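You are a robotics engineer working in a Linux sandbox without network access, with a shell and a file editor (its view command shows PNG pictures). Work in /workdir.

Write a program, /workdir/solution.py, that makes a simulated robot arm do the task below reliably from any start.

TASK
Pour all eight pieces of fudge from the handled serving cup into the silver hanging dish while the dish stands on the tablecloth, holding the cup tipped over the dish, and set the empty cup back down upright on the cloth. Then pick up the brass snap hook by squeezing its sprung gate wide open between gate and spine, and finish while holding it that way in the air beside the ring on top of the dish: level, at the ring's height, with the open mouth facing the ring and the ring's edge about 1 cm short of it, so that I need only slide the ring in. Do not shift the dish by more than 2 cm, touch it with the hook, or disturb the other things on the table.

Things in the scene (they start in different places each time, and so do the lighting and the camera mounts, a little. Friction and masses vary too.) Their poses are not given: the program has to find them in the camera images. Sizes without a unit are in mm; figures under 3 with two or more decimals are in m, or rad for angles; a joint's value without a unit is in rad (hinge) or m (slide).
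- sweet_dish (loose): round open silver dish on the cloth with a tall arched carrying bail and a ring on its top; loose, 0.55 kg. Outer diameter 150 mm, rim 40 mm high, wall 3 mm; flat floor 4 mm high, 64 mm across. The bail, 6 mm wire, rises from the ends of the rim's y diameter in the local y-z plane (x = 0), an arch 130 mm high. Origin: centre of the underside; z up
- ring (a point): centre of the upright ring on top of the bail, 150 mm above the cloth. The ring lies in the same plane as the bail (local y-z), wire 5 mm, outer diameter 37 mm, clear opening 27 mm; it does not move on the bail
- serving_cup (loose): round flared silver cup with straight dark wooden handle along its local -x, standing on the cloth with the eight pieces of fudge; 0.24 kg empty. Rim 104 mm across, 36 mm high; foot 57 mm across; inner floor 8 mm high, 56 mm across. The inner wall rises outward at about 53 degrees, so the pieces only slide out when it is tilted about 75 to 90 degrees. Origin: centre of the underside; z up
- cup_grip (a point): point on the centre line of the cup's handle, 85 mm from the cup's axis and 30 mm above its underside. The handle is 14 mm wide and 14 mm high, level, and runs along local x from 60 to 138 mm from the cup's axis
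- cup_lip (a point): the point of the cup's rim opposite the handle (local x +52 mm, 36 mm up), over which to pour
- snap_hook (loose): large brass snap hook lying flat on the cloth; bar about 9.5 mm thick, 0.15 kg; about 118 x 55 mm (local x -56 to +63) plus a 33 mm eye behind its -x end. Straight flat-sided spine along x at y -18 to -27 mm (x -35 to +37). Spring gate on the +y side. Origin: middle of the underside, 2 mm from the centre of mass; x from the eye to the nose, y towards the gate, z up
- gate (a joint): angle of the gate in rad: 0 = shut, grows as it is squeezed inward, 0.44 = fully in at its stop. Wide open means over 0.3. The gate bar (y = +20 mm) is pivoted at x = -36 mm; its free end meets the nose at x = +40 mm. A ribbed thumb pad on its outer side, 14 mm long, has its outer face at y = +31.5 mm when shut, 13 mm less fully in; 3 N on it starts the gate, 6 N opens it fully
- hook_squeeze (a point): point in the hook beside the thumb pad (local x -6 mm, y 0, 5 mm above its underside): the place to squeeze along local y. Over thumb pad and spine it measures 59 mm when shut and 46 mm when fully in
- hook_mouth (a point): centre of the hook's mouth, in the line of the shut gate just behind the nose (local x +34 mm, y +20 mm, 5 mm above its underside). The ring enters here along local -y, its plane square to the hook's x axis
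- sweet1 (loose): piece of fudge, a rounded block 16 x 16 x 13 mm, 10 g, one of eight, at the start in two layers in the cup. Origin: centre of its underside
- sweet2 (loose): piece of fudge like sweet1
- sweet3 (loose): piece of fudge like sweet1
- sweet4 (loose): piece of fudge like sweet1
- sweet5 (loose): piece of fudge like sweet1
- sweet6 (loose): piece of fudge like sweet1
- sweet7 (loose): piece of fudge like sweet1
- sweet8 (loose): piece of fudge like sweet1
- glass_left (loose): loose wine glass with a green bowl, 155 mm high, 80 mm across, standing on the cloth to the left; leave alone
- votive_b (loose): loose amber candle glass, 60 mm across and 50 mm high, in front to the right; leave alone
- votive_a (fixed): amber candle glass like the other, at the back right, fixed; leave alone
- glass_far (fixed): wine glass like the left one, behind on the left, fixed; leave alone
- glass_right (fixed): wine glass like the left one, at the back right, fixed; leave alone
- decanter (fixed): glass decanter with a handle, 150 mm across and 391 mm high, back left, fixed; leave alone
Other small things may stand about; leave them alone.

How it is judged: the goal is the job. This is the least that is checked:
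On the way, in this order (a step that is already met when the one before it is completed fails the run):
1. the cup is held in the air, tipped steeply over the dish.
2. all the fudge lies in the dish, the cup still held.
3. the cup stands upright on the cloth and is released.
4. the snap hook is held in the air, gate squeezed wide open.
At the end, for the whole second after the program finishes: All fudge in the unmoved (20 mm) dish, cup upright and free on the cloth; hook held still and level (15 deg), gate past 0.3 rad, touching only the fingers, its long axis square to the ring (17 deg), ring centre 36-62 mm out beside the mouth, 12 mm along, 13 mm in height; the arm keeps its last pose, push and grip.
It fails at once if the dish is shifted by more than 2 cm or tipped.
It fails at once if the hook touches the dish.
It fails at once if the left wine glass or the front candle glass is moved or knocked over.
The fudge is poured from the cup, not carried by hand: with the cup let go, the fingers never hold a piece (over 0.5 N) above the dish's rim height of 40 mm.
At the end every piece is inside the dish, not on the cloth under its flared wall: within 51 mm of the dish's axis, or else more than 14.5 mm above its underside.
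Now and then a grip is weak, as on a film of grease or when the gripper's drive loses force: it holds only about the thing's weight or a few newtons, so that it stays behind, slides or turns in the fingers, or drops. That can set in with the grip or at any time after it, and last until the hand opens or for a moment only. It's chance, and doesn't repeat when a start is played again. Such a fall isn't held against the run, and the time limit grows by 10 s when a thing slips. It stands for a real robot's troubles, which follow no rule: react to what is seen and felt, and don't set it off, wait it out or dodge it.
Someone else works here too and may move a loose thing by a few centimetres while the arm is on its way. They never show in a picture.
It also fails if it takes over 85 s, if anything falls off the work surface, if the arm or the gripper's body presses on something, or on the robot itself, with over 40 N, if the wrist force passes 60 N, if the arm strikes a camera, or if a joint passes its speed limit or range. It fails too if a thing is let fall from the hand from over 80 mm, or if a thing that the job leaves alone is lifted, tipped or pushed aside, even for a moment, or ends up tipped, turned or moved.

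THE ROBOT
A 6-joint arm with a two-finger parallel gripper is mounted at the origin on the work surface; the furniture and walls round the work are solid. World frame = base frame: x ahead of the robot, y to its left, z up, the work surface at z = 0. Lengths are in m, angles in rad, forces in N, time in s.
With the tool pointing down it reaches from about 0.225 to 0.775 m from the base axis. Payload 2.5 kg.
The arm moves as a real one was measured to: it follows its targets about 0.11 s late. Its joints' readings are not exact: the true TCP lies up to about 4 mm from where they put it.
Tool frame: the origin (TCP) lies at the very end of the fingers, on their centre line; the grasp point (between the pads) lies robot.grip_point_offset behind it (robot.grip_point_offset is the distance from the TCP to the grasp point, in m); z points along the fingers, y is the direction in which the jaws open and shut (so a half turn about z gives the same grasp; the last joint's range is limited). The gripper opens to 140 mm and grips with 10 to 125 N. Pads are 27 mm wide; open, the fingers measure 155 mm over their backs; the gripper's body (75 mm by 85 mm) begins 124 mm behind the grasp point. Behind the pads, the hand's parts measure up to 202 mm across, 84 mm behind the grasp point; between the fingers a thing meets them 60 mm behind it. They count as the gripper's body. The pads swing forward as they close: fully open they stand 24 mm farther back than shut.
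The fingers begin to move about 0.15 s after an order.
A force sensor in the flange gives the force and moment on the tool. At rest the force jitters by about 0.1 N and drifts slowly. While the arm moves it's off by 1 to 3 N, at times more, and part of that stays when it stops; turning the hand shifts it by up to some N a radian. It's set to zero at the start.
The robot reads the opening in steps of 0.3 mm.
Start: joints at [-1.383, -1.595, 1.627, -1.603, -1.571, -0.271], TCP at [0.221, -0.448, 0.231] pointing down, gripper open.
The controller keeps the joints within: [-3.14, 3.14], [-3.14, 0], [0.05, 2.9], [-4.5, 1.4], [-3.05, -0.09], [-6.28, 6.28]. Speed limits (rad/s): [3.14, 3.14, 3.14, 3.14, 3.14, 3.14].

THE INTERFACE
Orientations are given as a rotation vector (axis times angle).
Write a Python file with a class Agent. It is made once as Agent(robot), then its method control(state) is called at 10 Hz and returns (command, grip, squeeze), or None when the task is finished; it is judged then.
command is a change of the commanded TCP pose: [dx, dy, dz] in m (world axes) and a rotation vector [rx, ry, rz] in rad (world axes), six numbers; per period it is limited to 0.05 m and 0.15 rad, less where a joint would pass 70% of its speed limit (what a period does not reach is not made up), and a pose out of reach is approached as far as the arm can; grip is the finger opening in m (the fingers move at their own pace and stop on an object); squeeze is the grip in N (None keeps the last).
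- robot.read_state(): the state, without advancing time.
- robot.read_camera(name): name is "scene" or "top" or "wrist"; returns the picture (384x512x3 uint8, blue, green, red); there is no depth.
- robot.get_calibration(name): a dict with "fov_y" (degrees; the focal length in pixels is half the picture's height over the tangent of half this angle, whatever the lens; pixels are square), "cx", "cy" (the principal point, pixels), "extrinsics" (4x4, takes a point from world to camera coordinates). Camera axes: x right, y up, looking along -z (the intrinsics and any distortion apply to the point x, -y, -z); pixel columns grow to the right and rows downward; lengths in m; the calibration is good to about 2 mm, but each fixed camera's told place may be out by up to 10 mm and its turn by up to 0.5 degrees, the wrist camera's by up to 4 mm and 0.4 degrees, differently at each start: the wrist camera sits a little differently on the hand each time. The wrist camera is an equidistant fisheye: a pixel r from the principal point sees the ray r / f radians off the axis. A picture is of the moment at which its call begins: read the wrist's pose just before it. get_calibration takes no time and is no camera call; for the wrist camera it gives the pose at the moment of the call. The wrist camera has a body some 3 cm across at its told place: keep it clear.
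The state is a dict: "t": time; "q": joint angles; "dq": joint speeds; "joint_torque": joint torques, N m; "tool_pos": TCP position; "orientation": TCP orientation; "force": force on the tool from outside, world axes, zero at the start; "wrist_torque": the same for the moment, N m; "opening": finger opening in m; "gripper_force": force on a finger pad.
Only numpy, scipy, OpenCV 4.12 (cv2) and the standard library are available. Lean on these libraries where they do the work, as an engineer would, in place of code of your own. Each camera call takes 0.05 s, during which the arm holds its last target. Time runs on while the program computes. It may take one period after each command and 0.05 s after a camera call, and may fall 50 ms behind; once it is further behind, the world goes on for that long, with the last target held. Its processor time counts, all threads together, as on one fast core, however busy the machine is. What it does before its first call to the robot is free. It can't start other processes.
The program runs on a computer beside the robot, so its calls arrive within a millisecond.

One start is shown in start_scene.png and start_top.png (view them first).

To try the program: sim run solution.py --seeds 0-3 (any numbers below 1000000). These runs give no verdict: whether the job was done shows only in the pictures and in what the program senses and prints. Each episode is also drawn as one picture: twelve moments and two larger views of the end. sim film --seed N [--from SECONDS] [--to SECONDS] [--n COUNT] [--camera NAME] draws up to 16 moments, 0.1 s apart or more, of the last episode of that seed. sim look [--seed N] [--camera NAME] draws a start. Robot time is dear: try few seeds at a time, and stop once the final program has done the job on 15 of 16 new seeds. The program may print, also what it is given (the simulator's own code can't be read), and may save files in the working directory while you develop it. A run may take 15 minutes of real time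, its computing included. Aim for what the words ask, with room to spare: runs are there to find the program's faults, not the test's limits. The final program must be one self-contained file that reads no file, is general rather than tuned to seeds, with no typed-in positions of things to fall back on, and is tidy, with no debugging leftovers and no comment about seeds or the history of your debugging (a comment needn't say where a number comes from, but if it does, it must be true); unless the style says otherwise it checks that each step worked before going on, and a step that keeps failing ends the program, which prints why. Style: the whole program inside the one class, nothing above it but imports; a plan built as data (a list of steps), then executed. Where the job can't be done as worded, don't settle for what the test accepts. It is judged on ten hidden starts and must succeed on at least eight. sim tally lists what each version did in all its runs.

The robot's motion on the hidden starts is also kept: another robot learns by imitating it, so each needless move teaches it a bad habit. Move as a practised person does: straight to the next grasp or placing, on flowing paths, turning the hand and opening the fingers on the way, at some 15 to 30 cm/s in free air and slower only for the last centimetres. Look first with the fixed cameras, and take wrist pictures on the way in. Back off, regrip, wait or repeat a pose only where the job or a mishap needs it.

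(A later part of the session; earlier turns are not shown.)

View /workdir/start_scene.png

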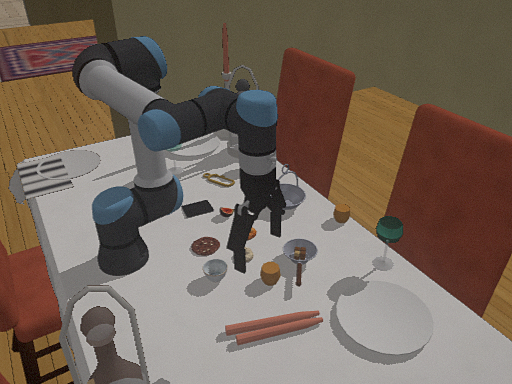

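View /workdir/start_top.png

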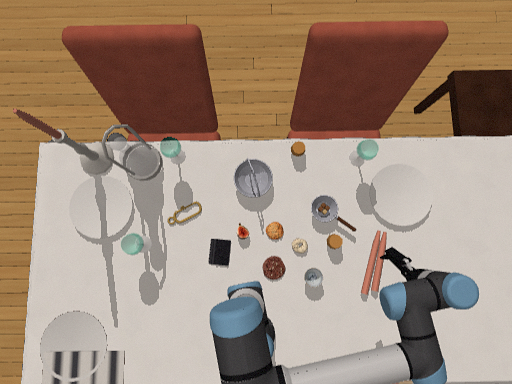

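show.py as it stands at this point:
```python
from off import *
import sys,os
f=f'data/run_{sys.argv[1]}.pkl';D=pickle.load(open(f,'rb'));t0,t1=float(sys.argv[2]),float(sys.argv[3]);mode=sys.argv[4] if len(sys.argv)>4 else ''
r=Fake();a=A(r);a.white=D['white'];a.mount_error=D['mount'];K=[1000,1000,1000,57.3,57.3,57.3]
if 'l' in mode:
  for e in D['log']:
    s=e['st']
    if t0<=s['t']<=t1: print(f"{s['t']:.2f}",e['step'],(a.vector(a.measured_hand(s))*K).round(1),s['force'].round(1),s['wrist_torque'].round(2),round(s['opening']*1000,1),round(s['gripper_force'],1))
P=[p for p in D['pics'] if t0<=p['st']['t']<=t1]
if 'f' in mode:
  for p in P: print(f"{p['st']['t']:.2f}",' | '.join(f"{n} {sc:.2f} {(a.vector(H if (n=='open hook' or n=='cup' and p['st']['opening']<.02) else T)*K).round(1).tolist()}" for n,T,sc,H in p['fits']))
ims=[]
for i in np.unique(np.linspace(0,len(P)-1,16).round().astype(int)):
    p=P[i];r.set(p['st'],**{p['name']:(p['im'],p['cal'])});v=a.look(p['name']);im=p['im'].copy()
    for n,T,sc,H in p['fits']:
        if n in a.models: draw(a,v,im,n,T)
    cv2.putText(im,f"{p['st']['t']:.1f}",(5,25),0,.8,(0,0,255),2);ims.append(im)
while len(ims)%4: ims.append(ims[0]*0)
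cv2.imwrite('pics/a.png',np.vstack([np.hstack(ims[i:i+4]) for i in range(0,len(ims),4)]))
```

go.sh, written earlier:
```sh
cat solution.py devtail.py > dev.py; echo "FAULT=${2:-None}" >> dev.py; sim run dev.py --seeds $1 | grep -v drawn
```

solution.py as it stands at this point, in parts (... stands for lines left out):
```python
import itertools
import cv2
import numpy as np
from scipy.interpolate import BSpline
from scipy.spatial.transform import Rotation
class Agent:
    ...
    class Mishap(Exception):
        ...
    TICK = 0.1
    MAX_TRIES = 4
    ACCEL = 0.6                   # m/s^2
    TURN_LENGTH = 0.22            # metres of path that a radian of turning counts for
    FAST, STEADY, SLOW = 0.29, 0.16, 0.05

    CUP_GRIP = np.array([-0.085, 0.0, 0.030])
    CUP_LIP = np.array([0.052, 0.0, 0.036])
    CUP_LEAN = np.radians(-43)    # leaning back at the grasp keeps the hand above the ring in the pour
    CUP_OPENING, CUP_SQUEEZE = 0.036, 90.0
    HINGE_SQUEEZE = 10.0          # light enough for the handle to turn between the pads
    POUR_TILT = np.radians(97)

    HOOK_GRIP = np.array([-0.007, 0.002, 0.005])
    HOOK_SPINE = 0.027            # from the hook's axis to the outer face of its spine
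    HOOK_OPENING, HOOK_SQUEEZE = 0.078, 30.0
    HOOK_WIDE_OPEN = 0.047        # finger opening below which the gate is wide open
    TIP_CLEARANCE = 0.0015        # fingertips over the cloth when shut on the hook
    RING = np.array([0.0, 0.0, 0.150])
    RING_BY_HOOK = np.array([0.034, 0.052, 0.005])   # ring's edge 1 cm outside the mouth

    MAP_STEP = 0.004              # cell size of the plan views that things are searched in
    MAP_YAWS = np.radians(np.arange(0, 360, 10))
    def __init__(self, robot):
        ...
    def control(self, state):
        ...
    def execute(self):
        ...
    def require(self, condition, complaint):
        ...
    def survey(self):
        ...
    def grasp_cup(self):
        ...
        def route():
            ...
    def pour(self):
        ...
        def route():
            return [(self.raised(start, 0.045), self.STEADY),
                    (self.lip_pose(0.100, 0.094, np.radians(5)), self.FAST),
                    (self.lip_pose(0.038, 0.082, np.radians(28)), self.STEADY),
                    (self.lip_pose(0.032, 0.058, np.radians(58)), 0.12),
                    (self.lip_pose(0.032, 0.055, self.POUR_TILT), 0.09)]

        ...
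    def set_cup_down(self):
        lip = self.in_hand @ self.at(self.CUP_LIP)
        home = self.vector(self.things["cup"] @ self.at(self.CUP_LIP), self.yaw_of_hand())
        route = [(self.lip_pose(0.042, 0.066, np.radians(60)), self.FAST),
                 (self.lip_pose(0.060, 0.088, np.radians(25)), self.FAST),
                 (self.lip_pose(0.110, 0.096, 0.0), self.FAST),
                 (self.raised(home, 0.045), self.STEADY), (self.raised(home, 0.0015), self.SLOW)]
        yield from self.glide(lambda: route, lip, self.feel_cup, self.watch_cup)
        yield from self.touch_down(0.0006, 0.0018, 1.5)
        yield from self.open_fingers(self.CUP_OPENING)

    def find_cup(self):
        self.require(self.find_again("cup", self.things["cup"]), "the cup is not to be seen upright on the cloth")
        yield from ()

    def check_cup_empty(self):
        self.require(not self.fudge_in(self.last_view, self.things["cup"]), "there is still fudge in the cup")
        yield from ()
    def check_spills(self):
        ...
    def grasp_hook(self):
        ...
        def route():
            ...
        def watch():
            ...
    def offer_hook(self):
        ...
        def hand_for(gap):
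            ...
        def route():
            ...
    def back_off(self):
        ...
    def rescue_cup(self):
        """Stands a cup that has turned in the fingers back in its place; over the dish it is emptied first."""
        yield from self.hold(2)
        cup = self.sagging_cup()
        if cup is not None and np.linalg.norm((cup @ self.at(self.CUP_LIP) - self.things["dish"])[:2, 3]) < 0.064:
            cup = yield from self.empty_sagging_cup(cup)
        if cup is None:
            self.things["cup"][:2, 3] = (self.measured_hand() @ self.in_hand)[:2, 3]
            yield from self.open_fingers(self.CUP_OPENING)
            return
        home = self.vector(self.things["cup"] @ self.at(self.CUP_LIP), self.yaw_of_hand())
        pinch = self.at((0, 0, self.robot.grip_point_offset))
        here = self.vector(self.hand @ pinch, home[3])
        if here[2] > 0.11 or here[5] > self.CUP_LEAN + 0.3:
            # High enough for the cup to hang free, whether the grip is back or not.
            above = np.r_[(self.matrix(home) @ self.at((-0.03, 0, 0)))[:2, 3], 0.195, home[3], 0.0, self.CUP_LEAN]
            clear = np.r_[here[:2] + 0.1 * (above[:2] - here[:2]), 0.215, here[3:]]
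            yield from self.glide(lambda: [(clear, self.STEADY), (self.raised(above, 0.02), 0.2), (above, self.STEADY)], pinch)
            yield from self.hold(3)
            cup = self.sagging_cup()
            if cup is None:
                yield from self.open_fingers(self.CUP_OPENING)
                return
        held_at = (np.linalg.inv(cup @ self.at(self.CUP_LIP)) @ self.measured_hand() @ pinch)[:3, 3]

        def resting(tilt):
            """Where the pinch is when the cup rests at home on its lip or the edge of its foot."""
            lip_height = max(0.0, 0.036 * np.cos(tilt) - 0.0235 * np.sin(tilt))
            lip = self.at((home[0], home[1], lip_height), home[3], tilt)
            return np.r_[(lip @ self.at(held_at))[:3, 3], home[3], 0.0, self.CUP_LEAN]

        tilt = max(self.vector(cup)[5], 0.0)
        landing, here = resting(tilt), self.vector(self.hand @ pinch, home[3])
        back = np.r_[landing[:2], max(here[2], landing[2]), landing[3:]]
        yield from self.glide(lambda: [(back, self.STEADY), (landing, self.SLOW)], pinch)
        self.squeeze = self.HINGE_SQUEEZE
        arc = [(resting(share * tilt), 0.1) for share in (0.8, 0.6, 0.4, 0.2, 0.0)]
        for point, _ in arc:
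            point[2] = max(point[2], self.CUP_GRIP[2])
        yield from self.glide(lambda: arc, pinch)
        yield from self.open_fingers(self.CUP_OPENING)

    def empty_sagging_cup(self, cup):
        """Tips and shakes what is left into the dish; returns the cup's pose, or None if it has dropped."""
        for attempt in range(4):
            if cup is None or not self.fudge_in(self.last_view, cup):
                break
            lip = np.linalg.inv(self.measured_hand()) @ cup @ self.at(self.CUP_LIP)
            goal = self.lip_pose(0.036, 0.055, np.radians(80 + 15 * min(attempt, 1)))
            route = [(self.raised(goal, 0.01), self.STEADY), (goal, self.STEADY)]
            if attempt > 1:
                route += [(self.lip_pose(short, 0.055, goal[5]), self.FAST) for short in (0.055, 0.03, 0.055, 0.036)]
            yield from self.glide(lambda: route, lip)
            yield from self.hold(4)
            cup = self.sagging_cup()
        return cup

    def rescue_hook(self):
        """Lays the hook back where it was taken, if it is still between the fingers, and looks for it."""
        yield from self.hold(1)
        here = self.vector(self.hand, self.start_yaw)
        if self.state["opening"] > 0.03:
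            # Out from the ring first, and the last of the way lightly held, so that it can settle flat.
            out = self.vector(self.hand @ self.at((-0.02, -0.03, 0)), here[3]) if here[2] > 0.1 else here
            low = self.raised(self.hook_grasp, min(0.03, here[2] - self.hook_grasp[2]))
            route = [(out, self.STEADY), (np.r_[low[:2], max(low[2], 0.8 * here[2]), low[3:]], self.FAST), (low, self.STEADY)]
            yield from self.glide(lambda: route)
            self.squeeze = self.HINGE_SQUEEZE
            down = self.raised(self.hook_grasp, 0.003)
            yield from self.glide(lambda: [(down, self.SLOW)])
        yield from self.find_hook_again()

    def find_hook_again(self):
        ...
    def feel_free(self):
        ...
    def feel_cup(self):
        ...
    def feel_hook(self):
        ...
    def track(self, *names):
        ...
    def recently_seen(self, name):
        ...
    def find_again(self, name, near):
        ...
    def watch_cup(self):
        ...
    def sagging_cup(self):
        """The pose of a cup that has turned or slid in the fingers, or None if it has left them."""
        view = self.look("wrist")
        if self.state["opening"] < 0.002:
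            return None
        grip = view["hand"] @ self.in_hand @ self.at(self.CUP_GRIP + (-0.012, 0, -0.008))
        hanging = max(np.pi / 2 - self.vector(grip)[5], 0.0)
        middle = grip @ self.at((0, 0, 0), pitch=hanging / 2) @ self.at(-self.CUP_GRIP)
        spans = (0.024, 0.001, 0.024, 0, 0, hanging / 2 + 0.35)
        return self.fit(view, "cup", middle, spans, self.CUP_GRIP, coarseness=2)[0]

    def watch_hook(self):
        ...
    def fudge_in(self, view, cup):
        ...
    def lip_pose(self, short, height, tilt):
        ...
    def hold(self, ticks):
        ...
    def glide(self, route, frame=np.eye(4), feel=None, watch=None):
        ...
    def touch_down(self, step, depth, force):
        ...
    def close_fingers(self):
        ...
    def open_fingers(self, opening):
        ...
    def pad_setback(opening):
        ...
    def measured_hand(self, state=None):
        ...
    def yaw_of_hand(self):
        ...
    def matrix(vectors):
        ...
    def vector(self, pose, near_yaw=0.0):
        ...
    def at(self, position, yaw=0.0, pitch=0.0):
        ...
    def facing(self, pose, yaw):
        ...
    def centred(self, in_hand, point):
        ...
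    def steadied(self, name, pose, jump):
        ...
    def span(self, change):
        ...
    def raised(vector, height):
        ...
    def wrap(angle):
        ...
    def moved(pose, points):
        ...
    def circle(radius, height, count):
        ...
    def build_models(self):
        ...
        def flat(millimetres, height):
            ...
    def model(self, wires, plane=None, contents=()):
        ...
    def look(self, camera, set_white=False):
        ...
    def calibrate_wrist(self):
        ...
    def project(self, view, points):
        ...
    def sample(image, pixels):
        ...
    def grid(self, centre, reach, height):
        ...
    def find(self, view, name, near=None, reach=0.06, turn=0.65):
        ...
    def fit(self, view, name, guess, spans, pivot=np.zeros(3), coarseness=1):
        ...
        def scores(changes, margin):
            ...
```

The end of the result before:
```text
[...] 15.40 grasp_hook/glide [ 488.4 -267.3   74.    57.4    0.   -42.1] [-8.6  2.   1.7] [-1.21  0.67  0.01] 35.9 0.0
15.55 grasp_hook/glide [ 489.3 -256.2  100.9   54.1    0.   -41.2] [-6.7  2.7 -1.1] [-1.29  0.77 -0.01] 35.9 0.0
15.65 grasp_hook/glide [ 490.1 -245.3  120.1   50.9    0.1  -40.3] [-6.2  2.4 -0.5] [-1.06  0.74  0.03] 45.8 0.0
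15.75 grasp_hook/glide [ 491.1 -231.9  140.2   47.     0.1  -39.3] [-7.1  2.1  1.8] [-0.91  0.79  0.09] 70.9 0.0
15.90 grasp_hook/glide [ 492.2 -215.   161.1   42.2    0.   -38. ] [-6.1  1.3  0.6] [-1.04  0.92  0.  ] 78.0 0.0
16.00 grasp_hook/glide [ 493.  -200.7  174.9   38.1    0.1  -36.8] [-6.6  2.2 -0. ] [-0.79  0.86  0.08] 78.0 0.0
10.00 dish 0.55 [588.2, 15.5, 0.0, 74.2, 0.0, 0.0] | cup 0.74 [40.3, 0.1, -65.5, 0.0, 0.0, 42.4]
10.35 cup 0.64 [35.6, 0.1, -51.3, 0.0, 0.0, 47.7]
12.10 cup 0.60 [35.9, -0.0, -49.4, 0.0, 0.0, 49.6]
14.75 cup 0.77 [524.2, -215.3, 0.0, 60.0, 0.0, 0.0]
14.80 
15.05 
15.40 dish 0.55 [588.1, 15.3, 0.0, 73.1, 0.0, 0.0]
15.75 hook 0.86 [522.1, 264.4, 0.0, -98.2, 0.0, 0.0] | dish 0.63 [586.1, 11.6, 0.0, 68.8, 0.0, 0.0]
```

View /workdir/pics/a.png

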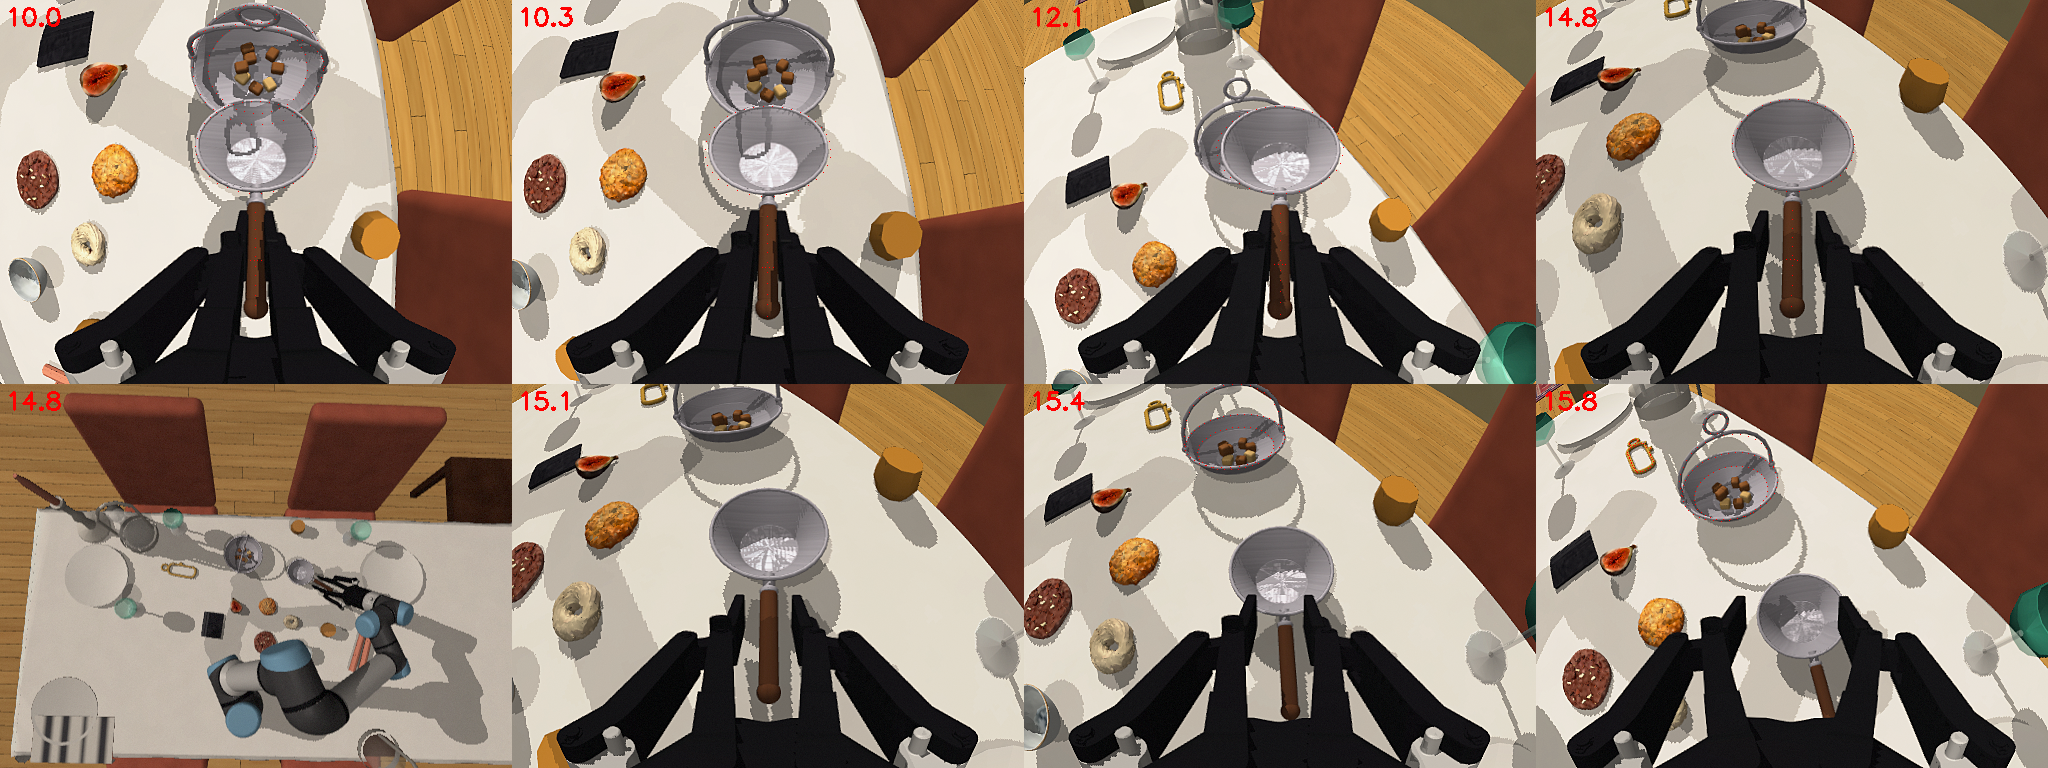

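```bash
cd /workdir; python3 - <<'E'
s=open('solution.py').read()
def rep(a,b):
    global s
    assert a in s,a
    s=s.replace(a,b)
def block(a,b,new):
    global s
    i=s.index(a);j=s.index(b,i);s=s[:i]+new+s[j:]
rep("    HINGE_SQUEEZE = 10.0          # light enough for the handle to turn between the pads\n","    CUP_LOOSE = 0.0135            # opening at which the handle can turn between the pads\n")
rep("    HOOK_WIDE_OPEN =","    HOOK_LOOSE = 0.054            # opening at which only the gate's spring holds the hook\n    HOOK_WIDE_OPEN =")
block('''        if cup is not None and np.linalg.norm((cup''','''        held_at =''','''        home = self.vector(self.things["cup"] @ self.at(self.CUP_LIP), self.yaw_of_hand())
        pinch = self.at((0, 0, self.robot.grip_point_offset))
        if cup is not None and np.linalg.norm((cup @ self.at(self.CUP_LIP) - self.things["dish"])[:2, 3]) < 0.08:
            yield from self.empty_sagging_cup(cup)
            # Back high enough for the cup to hang free, whether the grip has returned or not.
            here = self.vector(self.hand @ pinch, home[3])
            above = np.r_[(self.matrix(home) @ self.at((-0.07, 0, 0)))[:2, 3], 0.175, home[3], 0.0, self.CUP_LEAN]
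            clear = np.r_[here[:2] + 0.1 * (above[:2] - here[:2]), 0.21, here[3:]]
            route = [(clear, self.STEADY), (self.raised(above, 0.03), 0.2), (above, self.STEADY)]
            yield from self.glide(lambda: route, pinch)
            yield from self.hold(2)
            cup = self.sagging_cup()
        if cup is None:
            yield from self.open_fingers(self.CUP_OPENING)
            return
''')
rep('''        self.squeeze = self.HINGE_SQUEEZE
        arc''','''        self.grip = self.CUP_LOOSE
        yield from self.hold(1)
        arc''')
rep("self.squeeze = self.HINGE_SQUEEZE","self.grip = self.HOOK_LOOSE")
rep('''into the dish; returns the cup's pose, or None if it has dropped."""''','''into the dish."""''')
rep('''            cup = self.sagging_cup()
        return cup
''','''            cup = self.sagging_cup()
''')
rep('''        return self.fit(view, "cup", middle, spans, self.CUP_GRIP, coarseness=2)[0]''','''        rough, _ = self.fit(view, "cup", middle, spans, self.CUP_GRIP, coarseness=2)
        return self.fit(view, "cup", rough, (0.008, 0.001, 0.008, 0, 0, 0.15), self.CUP_GRIP)[0]''')
open('solution.py','w').write(s)
E
sh go.sh 20 "('pour',0.0,99,(0.0137,10))"; sh go.sh 21 "('pour',0.7,99,(0.0137,10))"; sh go.sh 22 "('pour',1.5,99,(0.0137,10))";  sh go.sh 23 "('set_cup_down',0.8,99,(0.0137,10))"; ls -t pics | head -4
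```

```text
seed 20: ran (26.27 s, 0.53 s of it while the program computed)
  peaks (forces smoothed over 0.04 s; joint_speed as a share of its limit): {'wrist_N': 12.31, 'joint_speed': 0.57}; upsets: ['snap_hook was moved 26 mm at 18.9 s']
  printed:
    5.0 s, pour: the grip on the cup is weak
    6.1 s, check cup is empty: there is still fudge in the cup
    Done after 24.9 s.
    log 65695392 mount [-1.9  0.   3.2] cloth -2.7 cpu [0.081 0.111 0.615]
1 run
seed 21: ran (27.12 s, 0.32 s of it while the program computed)
  peaks (forces smoothed over 0.04 s; joint_speed as a share of its limit): {'wrist_N': 13.75, 'joint_speed': 0.57}
  printed:
    5.2 s, pour: the grip on the cup is weak
    7.8 s, check cup is empty: there is still fudge in the cup
    Done after 25.8 s.
    log 73557706 mount [-1.5  1.5  3.1] cloth -2.8 cpu [0.076 0.088 0.694]
1 run
seed 22: ran (23.72 s, 0.47 s of it while the program computed)
  peaks (forces smoothed over 0.04 s; joint_speed as a share of its limit): {'wrist_N': 14.26, 'joint_speed': 0.6}
  printed:
    6.6 s, pour: the grip on the cup is weak
    Done after 22.4 s.
    log 67440923 mount [-1.2 -0.3 -0.6] cloth -2.6 cpu [0.097 0.128 0.776]
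1 run
seed 23: ran (24.55 s, 0.25 s of it while the program computed)
  peaks (forces smoothed over 0.04 s; joint_speed as a share of its limit): {'wrist_N': 12.6, 'joint_speed': 0.59}; upsets: ['snap_hook was moved 27 mm at 17.2 s']
  printed:
    9.7 s, set cup down: the grip on the cup is weak
    Done after 23.2 s.
    log 72242479 mount [-1.4 -1.4  4.1] cloth -2.8 cpu [0.068 0.103 0.535]
1 run
film_29_23.png
film_28_22.png
film_27_21.png
film_26_20.png
```

```bash
cd /workdir; python3 show.py 73557706 5 8 lf | cut -c1-170; python3 show.py 67440923 6.3 14.5 lf | awk 'NR%2==0||/ cup /' | cut -c1-170; cp pics/a.png pics/b.png; sim film --seed 22 --from 6 --to 13.5 --n 16 --camera scene
```

View /workdir/pics/b.png

```text
5.02 pour/glide [ 499.6 -251.9   68.8   64.6    0.   -41.1] [-3.   0.4 -2. ] [-1.95  1.08  0.06] 10.2 91.3
5.12 pour/glide [ 509.9 -242.4   73.6   67.7    0.   -40.2] [-1.3  1.4 -2.3] [-1.92  0.8  -0.03] 10.8 71.8
5.22 rescue_cup/hold [ 522.  -229.6   79.    71.3    0.   -38.5] [-1.7 -0.5 -2.4] [-1.63  0.55 -0.09] 13.6 7.9
5.32 rescue_cup/hold [ 532.1 -217.3   84.9   74.    -0.   -36.7] [ 1.4  4.4 -1.5] [-0.88  0.03 -0.22] 13.9 6.3
5.42 rescue_cup/glide [ 534.4 -214.4   86.3   74.6   -0.1  -36.2] [0.3 0.7 2.1] [-0.85 -0.15 -0.32] 13.9 8.0
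5.57 rescue_cup/glide [ 534.1 -214.5   86.5   74.4   -0.   -36.2] [-0.2  2.3  0.9] [-0.77  0.02 -0.19] 13.9 7.9
5.67 rescue_cup/glide [ 531.1 -216.8   86.8   73.3   -0.   -36.6] [ 0.2  2.7 -1.6] [-1.41  0.31 -0.15] 13.9 7.8
5.77 rescue_cup/glide [ 525.5 -221.5   87.6   71.2    0.   -37.4] [ 1.2  1.1 -2.6] [-1.6   0.5  -0.08] 13.9 7.9
5.87 rescue_cup/glide [ 518.4 -227.5   88.7   68.4    0.   -38.5] [ 0.1  0.3 -1.6] [-1.66  0.65 -0.07] 13.9 8.3
5.97 rescue_cup/glide [ 511.1 -233.7   89.9   65.6    0.   -39.5] [-2.  -0.4 -2.1] [-1.7   0.79 -0.04] 13.9 8.6
6.07 rescue_cup/glide [ 504.1 -239.7   91.1   62.8    0.   -40.6] [-2.4  1.  -1.7] [-1.7   0.9  -0.05] 13.9 8.9
6.17 rescue_cup/glide [ 497.7 -245.2   92.1   60.3    0.   -41.6] [-2.1  2.1 -1.8] [-1.71  1.03 -0.06] 13.9 9.1
6.27 rescue_cup/glide [ 492.7 -249.5   93.    58.3    0.   -42.3] [-1.7  1.  -1.7] [-1.72  1.11 -0.03] 13.9 9.3
6.37 rescue_cup/hold [ 489.5 -252.2   93.5   57.1    0.   -42.8] [-0.9  1.  -2.7] [-1.7   1.15  0.  ] 13.9 9.4
6.47 rescue_cup/glide [ 488.5 -253.2   93.7   56.7    0.   -42.9] [-0.9  0.7 -2.2] [-1.67  1.13 -0.04] 13.9 9.4
6.57 rescue_cup/glide [ 487.9 -254.    93.    56.6    0.   -43. ] [-0.2  1.8 -1.5] [-1.33  0.91 -0.05] 13.9 9.4
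6.67 rescue_cup/glide [ 485.8 -257.5   89.4   56.6   -0.   -43. ] [-0.9  1.4  4.3] [-0.38  0.51  0.1 ] 13.9 9.5
6.77 rescue_cup/glide [ 482.2 -263.1   83.    56.6   -0.   -43. ] [-2.5  0.3  4.4] [-0.52  0.61  0.1 ] 13.9 8.6
6.87 rescue_cup/glide [ 478.7 -268.6   75.3   56.6   -0.   -43. ] [-1.   1.2  3. ] [-0.84  0.58 -0.05] 13.9 7.5
6.97 rescue_cup/glide [ 475.6 -273.1   66.9   56.6   -0.   -43. ] [-0.8  0.7  1.8] [-0.94  0.65 -0.06] 13.9 6.9
7.07 rescue_cup/glide [ 473.1 -276.8   57.9   56.6   -0.   -43. ] [-0.8 -0.5  0.9] [-1.01  0.68 -0.02] 13.9 6.7
7.17 rescue_cup/glide [ 471.3 -279.6   48.4   56.6   -0.   -43. ] [-0.4  1.   1.6] [-1.06  0.73 -0.05] 13.9 6.5
7.27 rescue_cup/glide [ 470.  -281.4   38.6   56.6   -0.   -43. ] [-0.2 -0.1  0. ] [-1.05  0.69 -0.05] 13.9 6.3
7.37 rescue_cup/glide [ 469.3 -282.4   29.2   56.6    0.   -43. ] [-0.7 -0.4  1.5] [-1.12  0.77 -0.05] 13.9 6.2
7.47 rescue_cup/open_fingers [ 468.9 -282.9   22.8   56.6    0.   -43. ] [-0.5 -0.1  0.2] [-1.16  0.76 -0.08] 13.9 6.1
7.57 rescue_cup/open_fingers [ 468.8 -283.    20.6   56.6    0.   -43. ] [-1.  -0.2  1.8] [-1.11  0.75 -0.06] 13.9 6.1
7.67 rescue_cup/open_fingers [ 468.8 -283.1   20.2   56.6    0.   -43. ] [-0.4  1.   1.1] [-1.13  0.78 -0.03] 23.7 0.0
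7.77 hold [ 468.8 -283.    20.1   56.6    0.   -43. ] [-0.2  0.7  1.4] [-1.12  0.78 -0.04] 35.9 0.0
7.92 grasp_cup/glide [ 468.8 -283.    20.1   56.6   -0.   -43. ] [-0.3  0.9  1.2] [-1.12  0.78 -0.03] 35.9 0.0
5.42 cup 0.70 [-11.7, -0.1, -76.2, 0.0, 0.0, 79.1] | cup 0.72 [-12.6, 0.0, -82.0, 0.0, 0.0, 77.7]
7.77 cup 0.77 [507.6, -224.5, 0.0, 56.4, 0.0, 0.0]
6.46 pour/glide [ 554.2 -182.3  135.1   86.3    0.1   -4.3] [ 1.8  0.6 -2.5] [-0.38 -0.01 -0.06] 11.2 73.9
6.71 rescue_cup/hold [ 555.1 -171.8  142.6   86.3    0.1    2.4] [ 2.  -2.5  0.8] [-1.02  0.01 -0.06] 13.9 7.0
6.96 rescue_cup/empty_sagging_cup/glide [ 555.2 -170.4  144.5   86.2    0.     3.5] [ 3.  -0.2 -0.3] [-0.08 -0.11 -0.09] 13.9 6.9
7.16 rescue_cup/empty_sagging_cup/glide [ 556.  -155.5  155.4   86.2    0.1    7.2] [ 1.7 -1.8 -2. ] [-0.02 -0.07 -0.02] 13.9 6.7
7.36 rescue_cup/empty_sagging_cup/glide [ 557.9 -128.5  173.6   86.2    0.1   13.6] [ 1.5  0.9 -2.7] [ 0.7  -0.09 -0.07] 13.9 6.7
7.56 rescue_cup/empty_sagging_cup/glide [ 559.5 -105.2  185.4   86.3    0.1   19.1] [ 1.   1.7 -1.4] [ 1.   -0.1  -0.03] 13.9 6.7
7.76 rescue_cup/empty_sagging_cup/hold [560.  -96.5 186.   86.3   0.1  21.2] [ 1.8  1.9 -2.8] [ 1.14 -0.12 -0.07] 13.9 6.7
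7.96 rescue_cup/empty_sagging_cup/hold [560.  -96.4 185.9  86.3   0.   21.3] [ 2.2  1.2 -2.6] [ 1.08 -0.1  -0.06] 13.9 6.7
8.21 rescue_cup/glide [559.6 -97.2 186.1  86.3   0.1  21.1] [ 2.   1.5 -2.4] [ 1.2  -0.14 -0.05] 13.9 6.7
8.41 rescue_cup/glide [ 554.5 -108.   188.1   86.4    0.1   18.2] [ 1.8  1.2 -2.9] [ 0.99 -0.11 -0.03] 13.9 6.7
8.61 rescue_cup/glide [ 547.1 -123.5  188.9   86.5    0.1   11.6] [ 1.5  1.6 -2. ] [ 0.58 -0.06 -0.07] 13.9 6.7
8.81 rescue_cup/glide [ 540.  -137.7  188.9   86.7    0.1    4.2] [ 3.2  1.9 -2.4] [ 0.24 -0.05 -0.1 ] 13.9 6.7
9.01 rescue_cup/glide [ 533.2 -151.4  188.6   86.9    0.1   -3.6] [ 3.   1.3 -3.2] [-0.21 -0.04 -0.09] 13.9 6.7
9.21 rescue_cup/glide [ 526.3 -165.   188.5   87.1    0.1  -11.7] [ 2.4  1.9 -2.1] [-0.54 -0.01 -0.1 ] 13.9 6.8
9.41 rescue_cup/glide [ 519.3 -178.9  187.8   87.3    0.1  -20.1] [ 2.9  1.  -1.1] [-1.01  0.04 -0.12] 13.9 7.9
9.61 rescue_cup/glide [ 512.1 -193.2  185.7   87.6    0.1  -28.6] [ 1.9  1.7 -2.3] [-1.36  0.06 -0.08] 13.9 8.7
9.81 rescue_cup/glide [ 505.4 -207.1  180.2   87.7    0.1  -36.6] [ 1.9  0.5 -1.5] [-1.8   0.09 -0.1 ] 13.9 8.8
10.01 rescue_cup/glide [ 501.1 -216.2  169.6   87.8    0.   -41.8] [ 2.9  0.5 -1.9] [-1.99  0.12 -0.12] 13.9 9.4
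10.21 rescue_cup/hold [ 500.  -218.   161.5   87.8    0.   -43. ] [ 1.8  1.5 -2.1] [-2.08  0.11 -0.1 ] 13.9 10.5
10.52 rescue_cup/glide [ 500.1 -218.6  160.1   87.9    0.   -43. ] [ 2.4  1.9 -1.2] [-1.82  0.07 -0.13] 13.9 10.6
10.72 rescue_cup/glide [ 499.9 -222.3  144.1   87.9   -0.   -43. ] [ 3.1  1.2 -1.3] [-1.92  0.11 -0.12] 13.9 10.6
10.92 rescue_cup/glide [ 499.8 -223.1  123.    87.9    0.   -43. ] [ 2.3  1.  -2.9] [-1.98  0.1  -0.11] 13.9 10.6
11.12 rescue_cup/glide [ 499.7 -223.2  112.2   87.9    0.   -43. ] [1.9 1.3 1.7] [-1.31  0.11 -0.09] 13.9 10.9
11.32 rescue_cup/glide [ 499.6 -229.5  109.1   87.9    0.   -43. ] [1.5 3.1 1.8] [-0.72  0.14 -0.07] 13.9 10.5
11.52 rescue_cup/glide [ 499.  -246.9  101.    87.8   -0.   -43. ] [2.5 2.3 0.8] [-0.84  0.07 -0.1 ] 13.9 9.6
11.72 rescue_cup/glide [ 498.4 -263.5   89.6   87.8   -0.   -43. ] [2.1 0.3 2.6] [-0.87  0.12 -0.04] 13.9 8.3
11.92 rescue_cup/glide [ 497.9 -276.9   74.6   87.8   -0.   -43. ] [ 1.3 -0.1  3.5] [-1.14  0.07 -0.08] 13.9 6.7
12.12 rescue_cup/glide [ 497.5 -286.1   56.9   87.8   -0.   -43. ] [2.1 1.  1.7] [-1.26  0.08 -0.11] 13.9 6.1
12.32 rescue_cup/glide [ 497.3 -291.2   38.2   87.8    0.   -43. ] [ 2.2 -0.2  0.4] [-1.34  0.08 -0.11] 13.6 5.8
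12.52 rescue_cup/open_fingers [ 497.2 -292.7   31.    87.8    0.   -43. ] [2.1 0.2 1.1] [-1.32  0.12 -0.05] 13.6 5.7
12.72 grasp_hook/glide [ 497.2 -292.8   30.8   87.8    0.   -43. ] [2.2 0.7 1.3] [-1.29  0.08 -0.09] 35.9 0.0
13.02 grasp_hook/glide [ 497.1 -292.4   37.9   87.7    0.   -43. ] [ 2.1  0.4 -0.9] [-1.42  0.04 -0.09] 35.9 0.0
13.27 grasp_hook/glide [ 496.9 -288.    66.6   86.1    0.   -42.7] [ 2.8  1.3 -0.2] [-1.43  0.08 -0.16] 35.9 0.0
13.52 grasp_hook/glide [ 495.9 -270.3  112.4   79.7    0.   -41.2] [ 2.8 -0.8 -0.8] [-1.46  0.2  -0.15] 35.9 0.0
13.72 grasp_hook/glide [ 494.3 -246.3  147.3   71.2    0.1  -39.4] [2.  1.6 0.7] [-1.17  0.39 -0.12] 70.9 0.0
13.97 grasp_hook/glide [ 492.3 -216.7  177.4   60.7    0.1  -37.2] [ 2.5 -0.5  1.1] [-1.06  0.55 -0.1 ] 78.0 0.0
14.22 grasp_hook/glide [ 489.9 -182.7  199.5   48.7    0.   -34.6] [ 1.7 -1.8  1. ] [-1.04  0.7  -0.21] 78.0 0.0
14.42 grasp_hook/glide [ 487.9 -151.1  212.    37.8    0.1  -32.2] [ 2.2 -0.2 -0.1] [-0.63  0.81 -0.1 ] 78.0 0.0
6.46 dish 0.57 [563.6, -37.3, 0.0, -85.4, 0.0, 0.0] | cup 0.75 [43.2, -0.0, -63.8, 0.0, 0.0, 40.0]
6.81 cup 0.59 [13.4, 0.3, -85.6, 0.0, 0.0, 53.1] | cup 0.70 [11.9, 0.0, -87.9, 0.0, 0.0, 58.7]
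8.06 cup 0.60 [12.2, 0.1, -91.1, 0.0, 0.0, 57.2] | cup 0.60 [11.3, 0.1, -91.5, 0.0, 0.0, 56.1]
10.31 cup 0.59 [-55.8, 0.0, -61.6, 0.0, 0.0, 98.4] | cup 0.61 [-57.6, -0.1, -66.6, 0.0, 0.0, 98.4]
12.72 cup 0.76 [500.9, -223.2, 0.0, 87.1, 0.0, 0.0]
12.77 
13.37 dish 0.64 [564.3, -35.5, 0.0, -88.6, 0.0, 0.0]
14.07 hook 0.86 [454.3, 275.5, 0.0, -115.0, 0.0, 0.0] | dish 0.66 [565.9, -35.7, 0.0, -84.6, 0.0, 0.0]
picture: /workdir/pics/part_0_22.png
```

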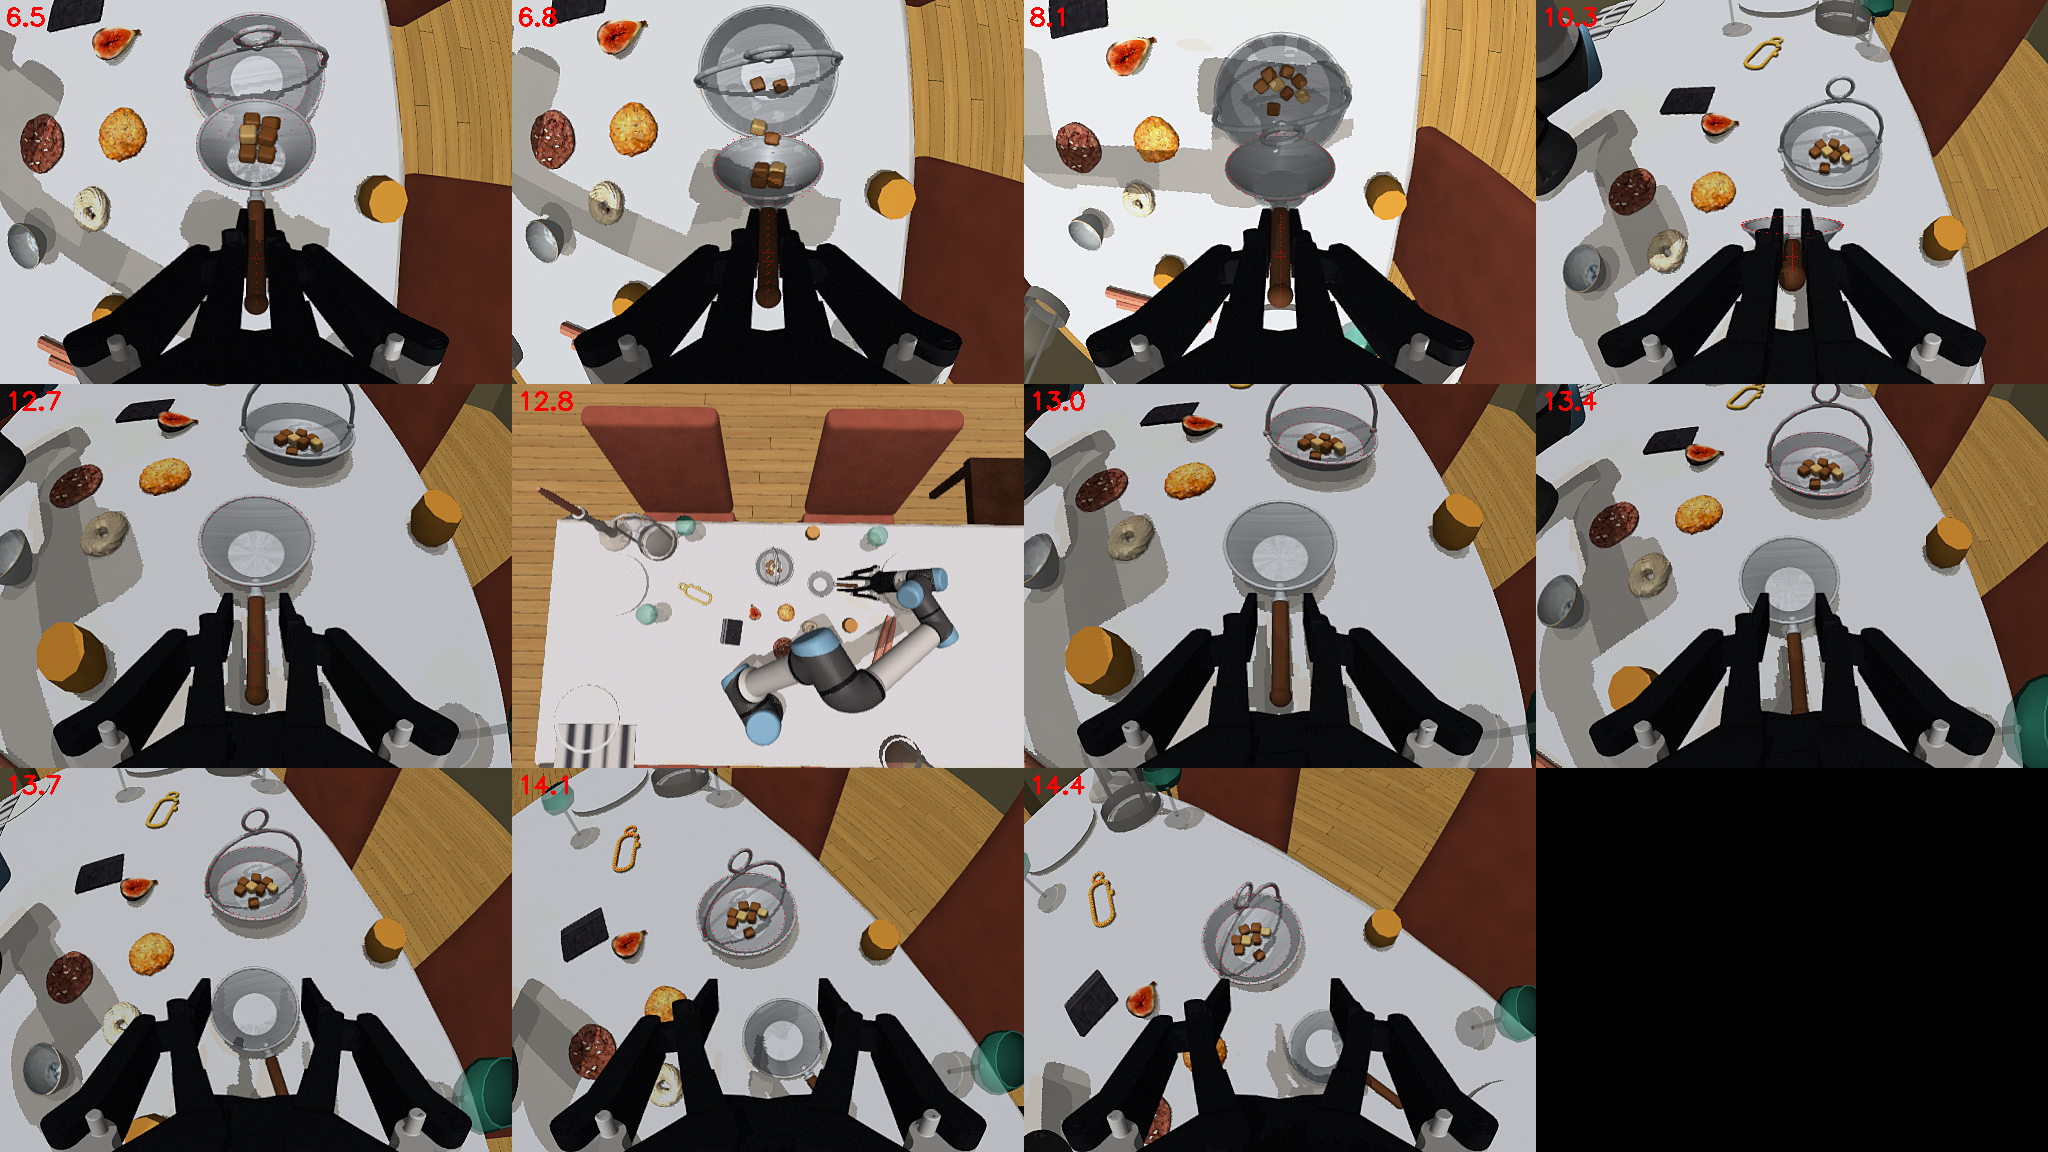

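```bash
cd /workdir; sed -i 's/self.lip_pose(0.038, 0.082, np.radians(28))/self.lip_pose(0.028, 0.082, np.radians(25))/; s/self.lip_pose(0.032, 0.058, np.radians(58))/self.lip_pose(0.018, 0.058, np.radians(58))/' solution.py
sh go.sh 24 "('offer_hook',0.7,99,(0.0583,10))"; sh go.sh 25 "('offer_hook',0.9,0.3,(0.066,10))"; sh go.sh 26 "('pour',1.05,0.4,(0.0138,10))";  sh go.sh 27 "('offer_hook',1.4,0.2,(0.0585,10))"; ls -t pics | head -4
```

```text
seed 24: ran (29.29 s, 0.49 s of it while the program computed)
  peaks (forces smoothed over 0.04 s; joint_speed as a share of its limit): {'wrist_N': 13.89, 'joint_speed': 0.58}; upsets: ['snap_hook was moved 35 mm at 16.6 s']
  printed:
    6.3 s, pour: the cup has slipped in the fingers
    21.1 s, offer hook: the gate is not squeezed wide open
    Done after 27.9 s.
    log 68698735 mount [-5.1  4.2  1.6] cloth -2.6 cpu [0.073 0.108 0.71 ]
1 run
seed 25: ran (29.89 s, 0.44 s of it while the program computed)
  peaks (forces smoothed over 0.04 s; joint_speed as a share of its limit): {'wrist_N': 16.23, 'joint_speed': 0.57}
  printed:
    20.6 s, offer hook: the gate is not squeezed wide open
    Done after 28.5 s.
    log 71920357 mount [-4.6 -1.   1. ] cloth -2.0 cpu [0.076 0.077 0.572]
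1 run
seed 26: ran (19.67 s, 0.42 s of it while the program computed)
  peaks (forces smoothed over 0.04 s; joint_speed as a share of its limit): {'wrist_N': 5.44, 'joint_speed': 0.42}
  printed:
    5.6 s, pour: the grip on the cup is weak
    8.7 s, check cup is empty: there is still fudge in the cup
    17.8 s, check for spills: fudge lies on the cloth, and may not be carried to the dish by hand
    18.0 s, check for spills: fudge lies on the cloth, and may not be carried to the dish by hand
    18.2 s, check for spills: fudge lies on the cloth, and may not be carried to the dish by hand
    18.3 s, check for spills: fudge lies on the cloth, and may not be carried to the dish by hand
    Giving up: 'check for spills' keeps failing.
    log 77180558 mount [-3.  -2.9  1. ] cloth 0.0 cpu [0.075 0.139 0.924]
1 run
seed 27: ran (29.85 s, 0.3 s of it while the program computed)
  peaks (forces smoothed over 0.04 s; joint_speed as a share of its limit): {'wrist_N': 12.57, 'joint_speed': 0.57}; upsets: ['snap_hook was moved 32 mm at 15.5 s']
  printed:
    20.7 s, offer hook: the gate is not squeezed wide open
    Done after 28.5 s.
    log 74635572 mount [0.8 1.3 0.2] cloth -2.7 cpu [0.068 0.069 0.639]
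1 run
film_33_27.png
film_32_26.png
film_31_25.png
film_30_24.png
```

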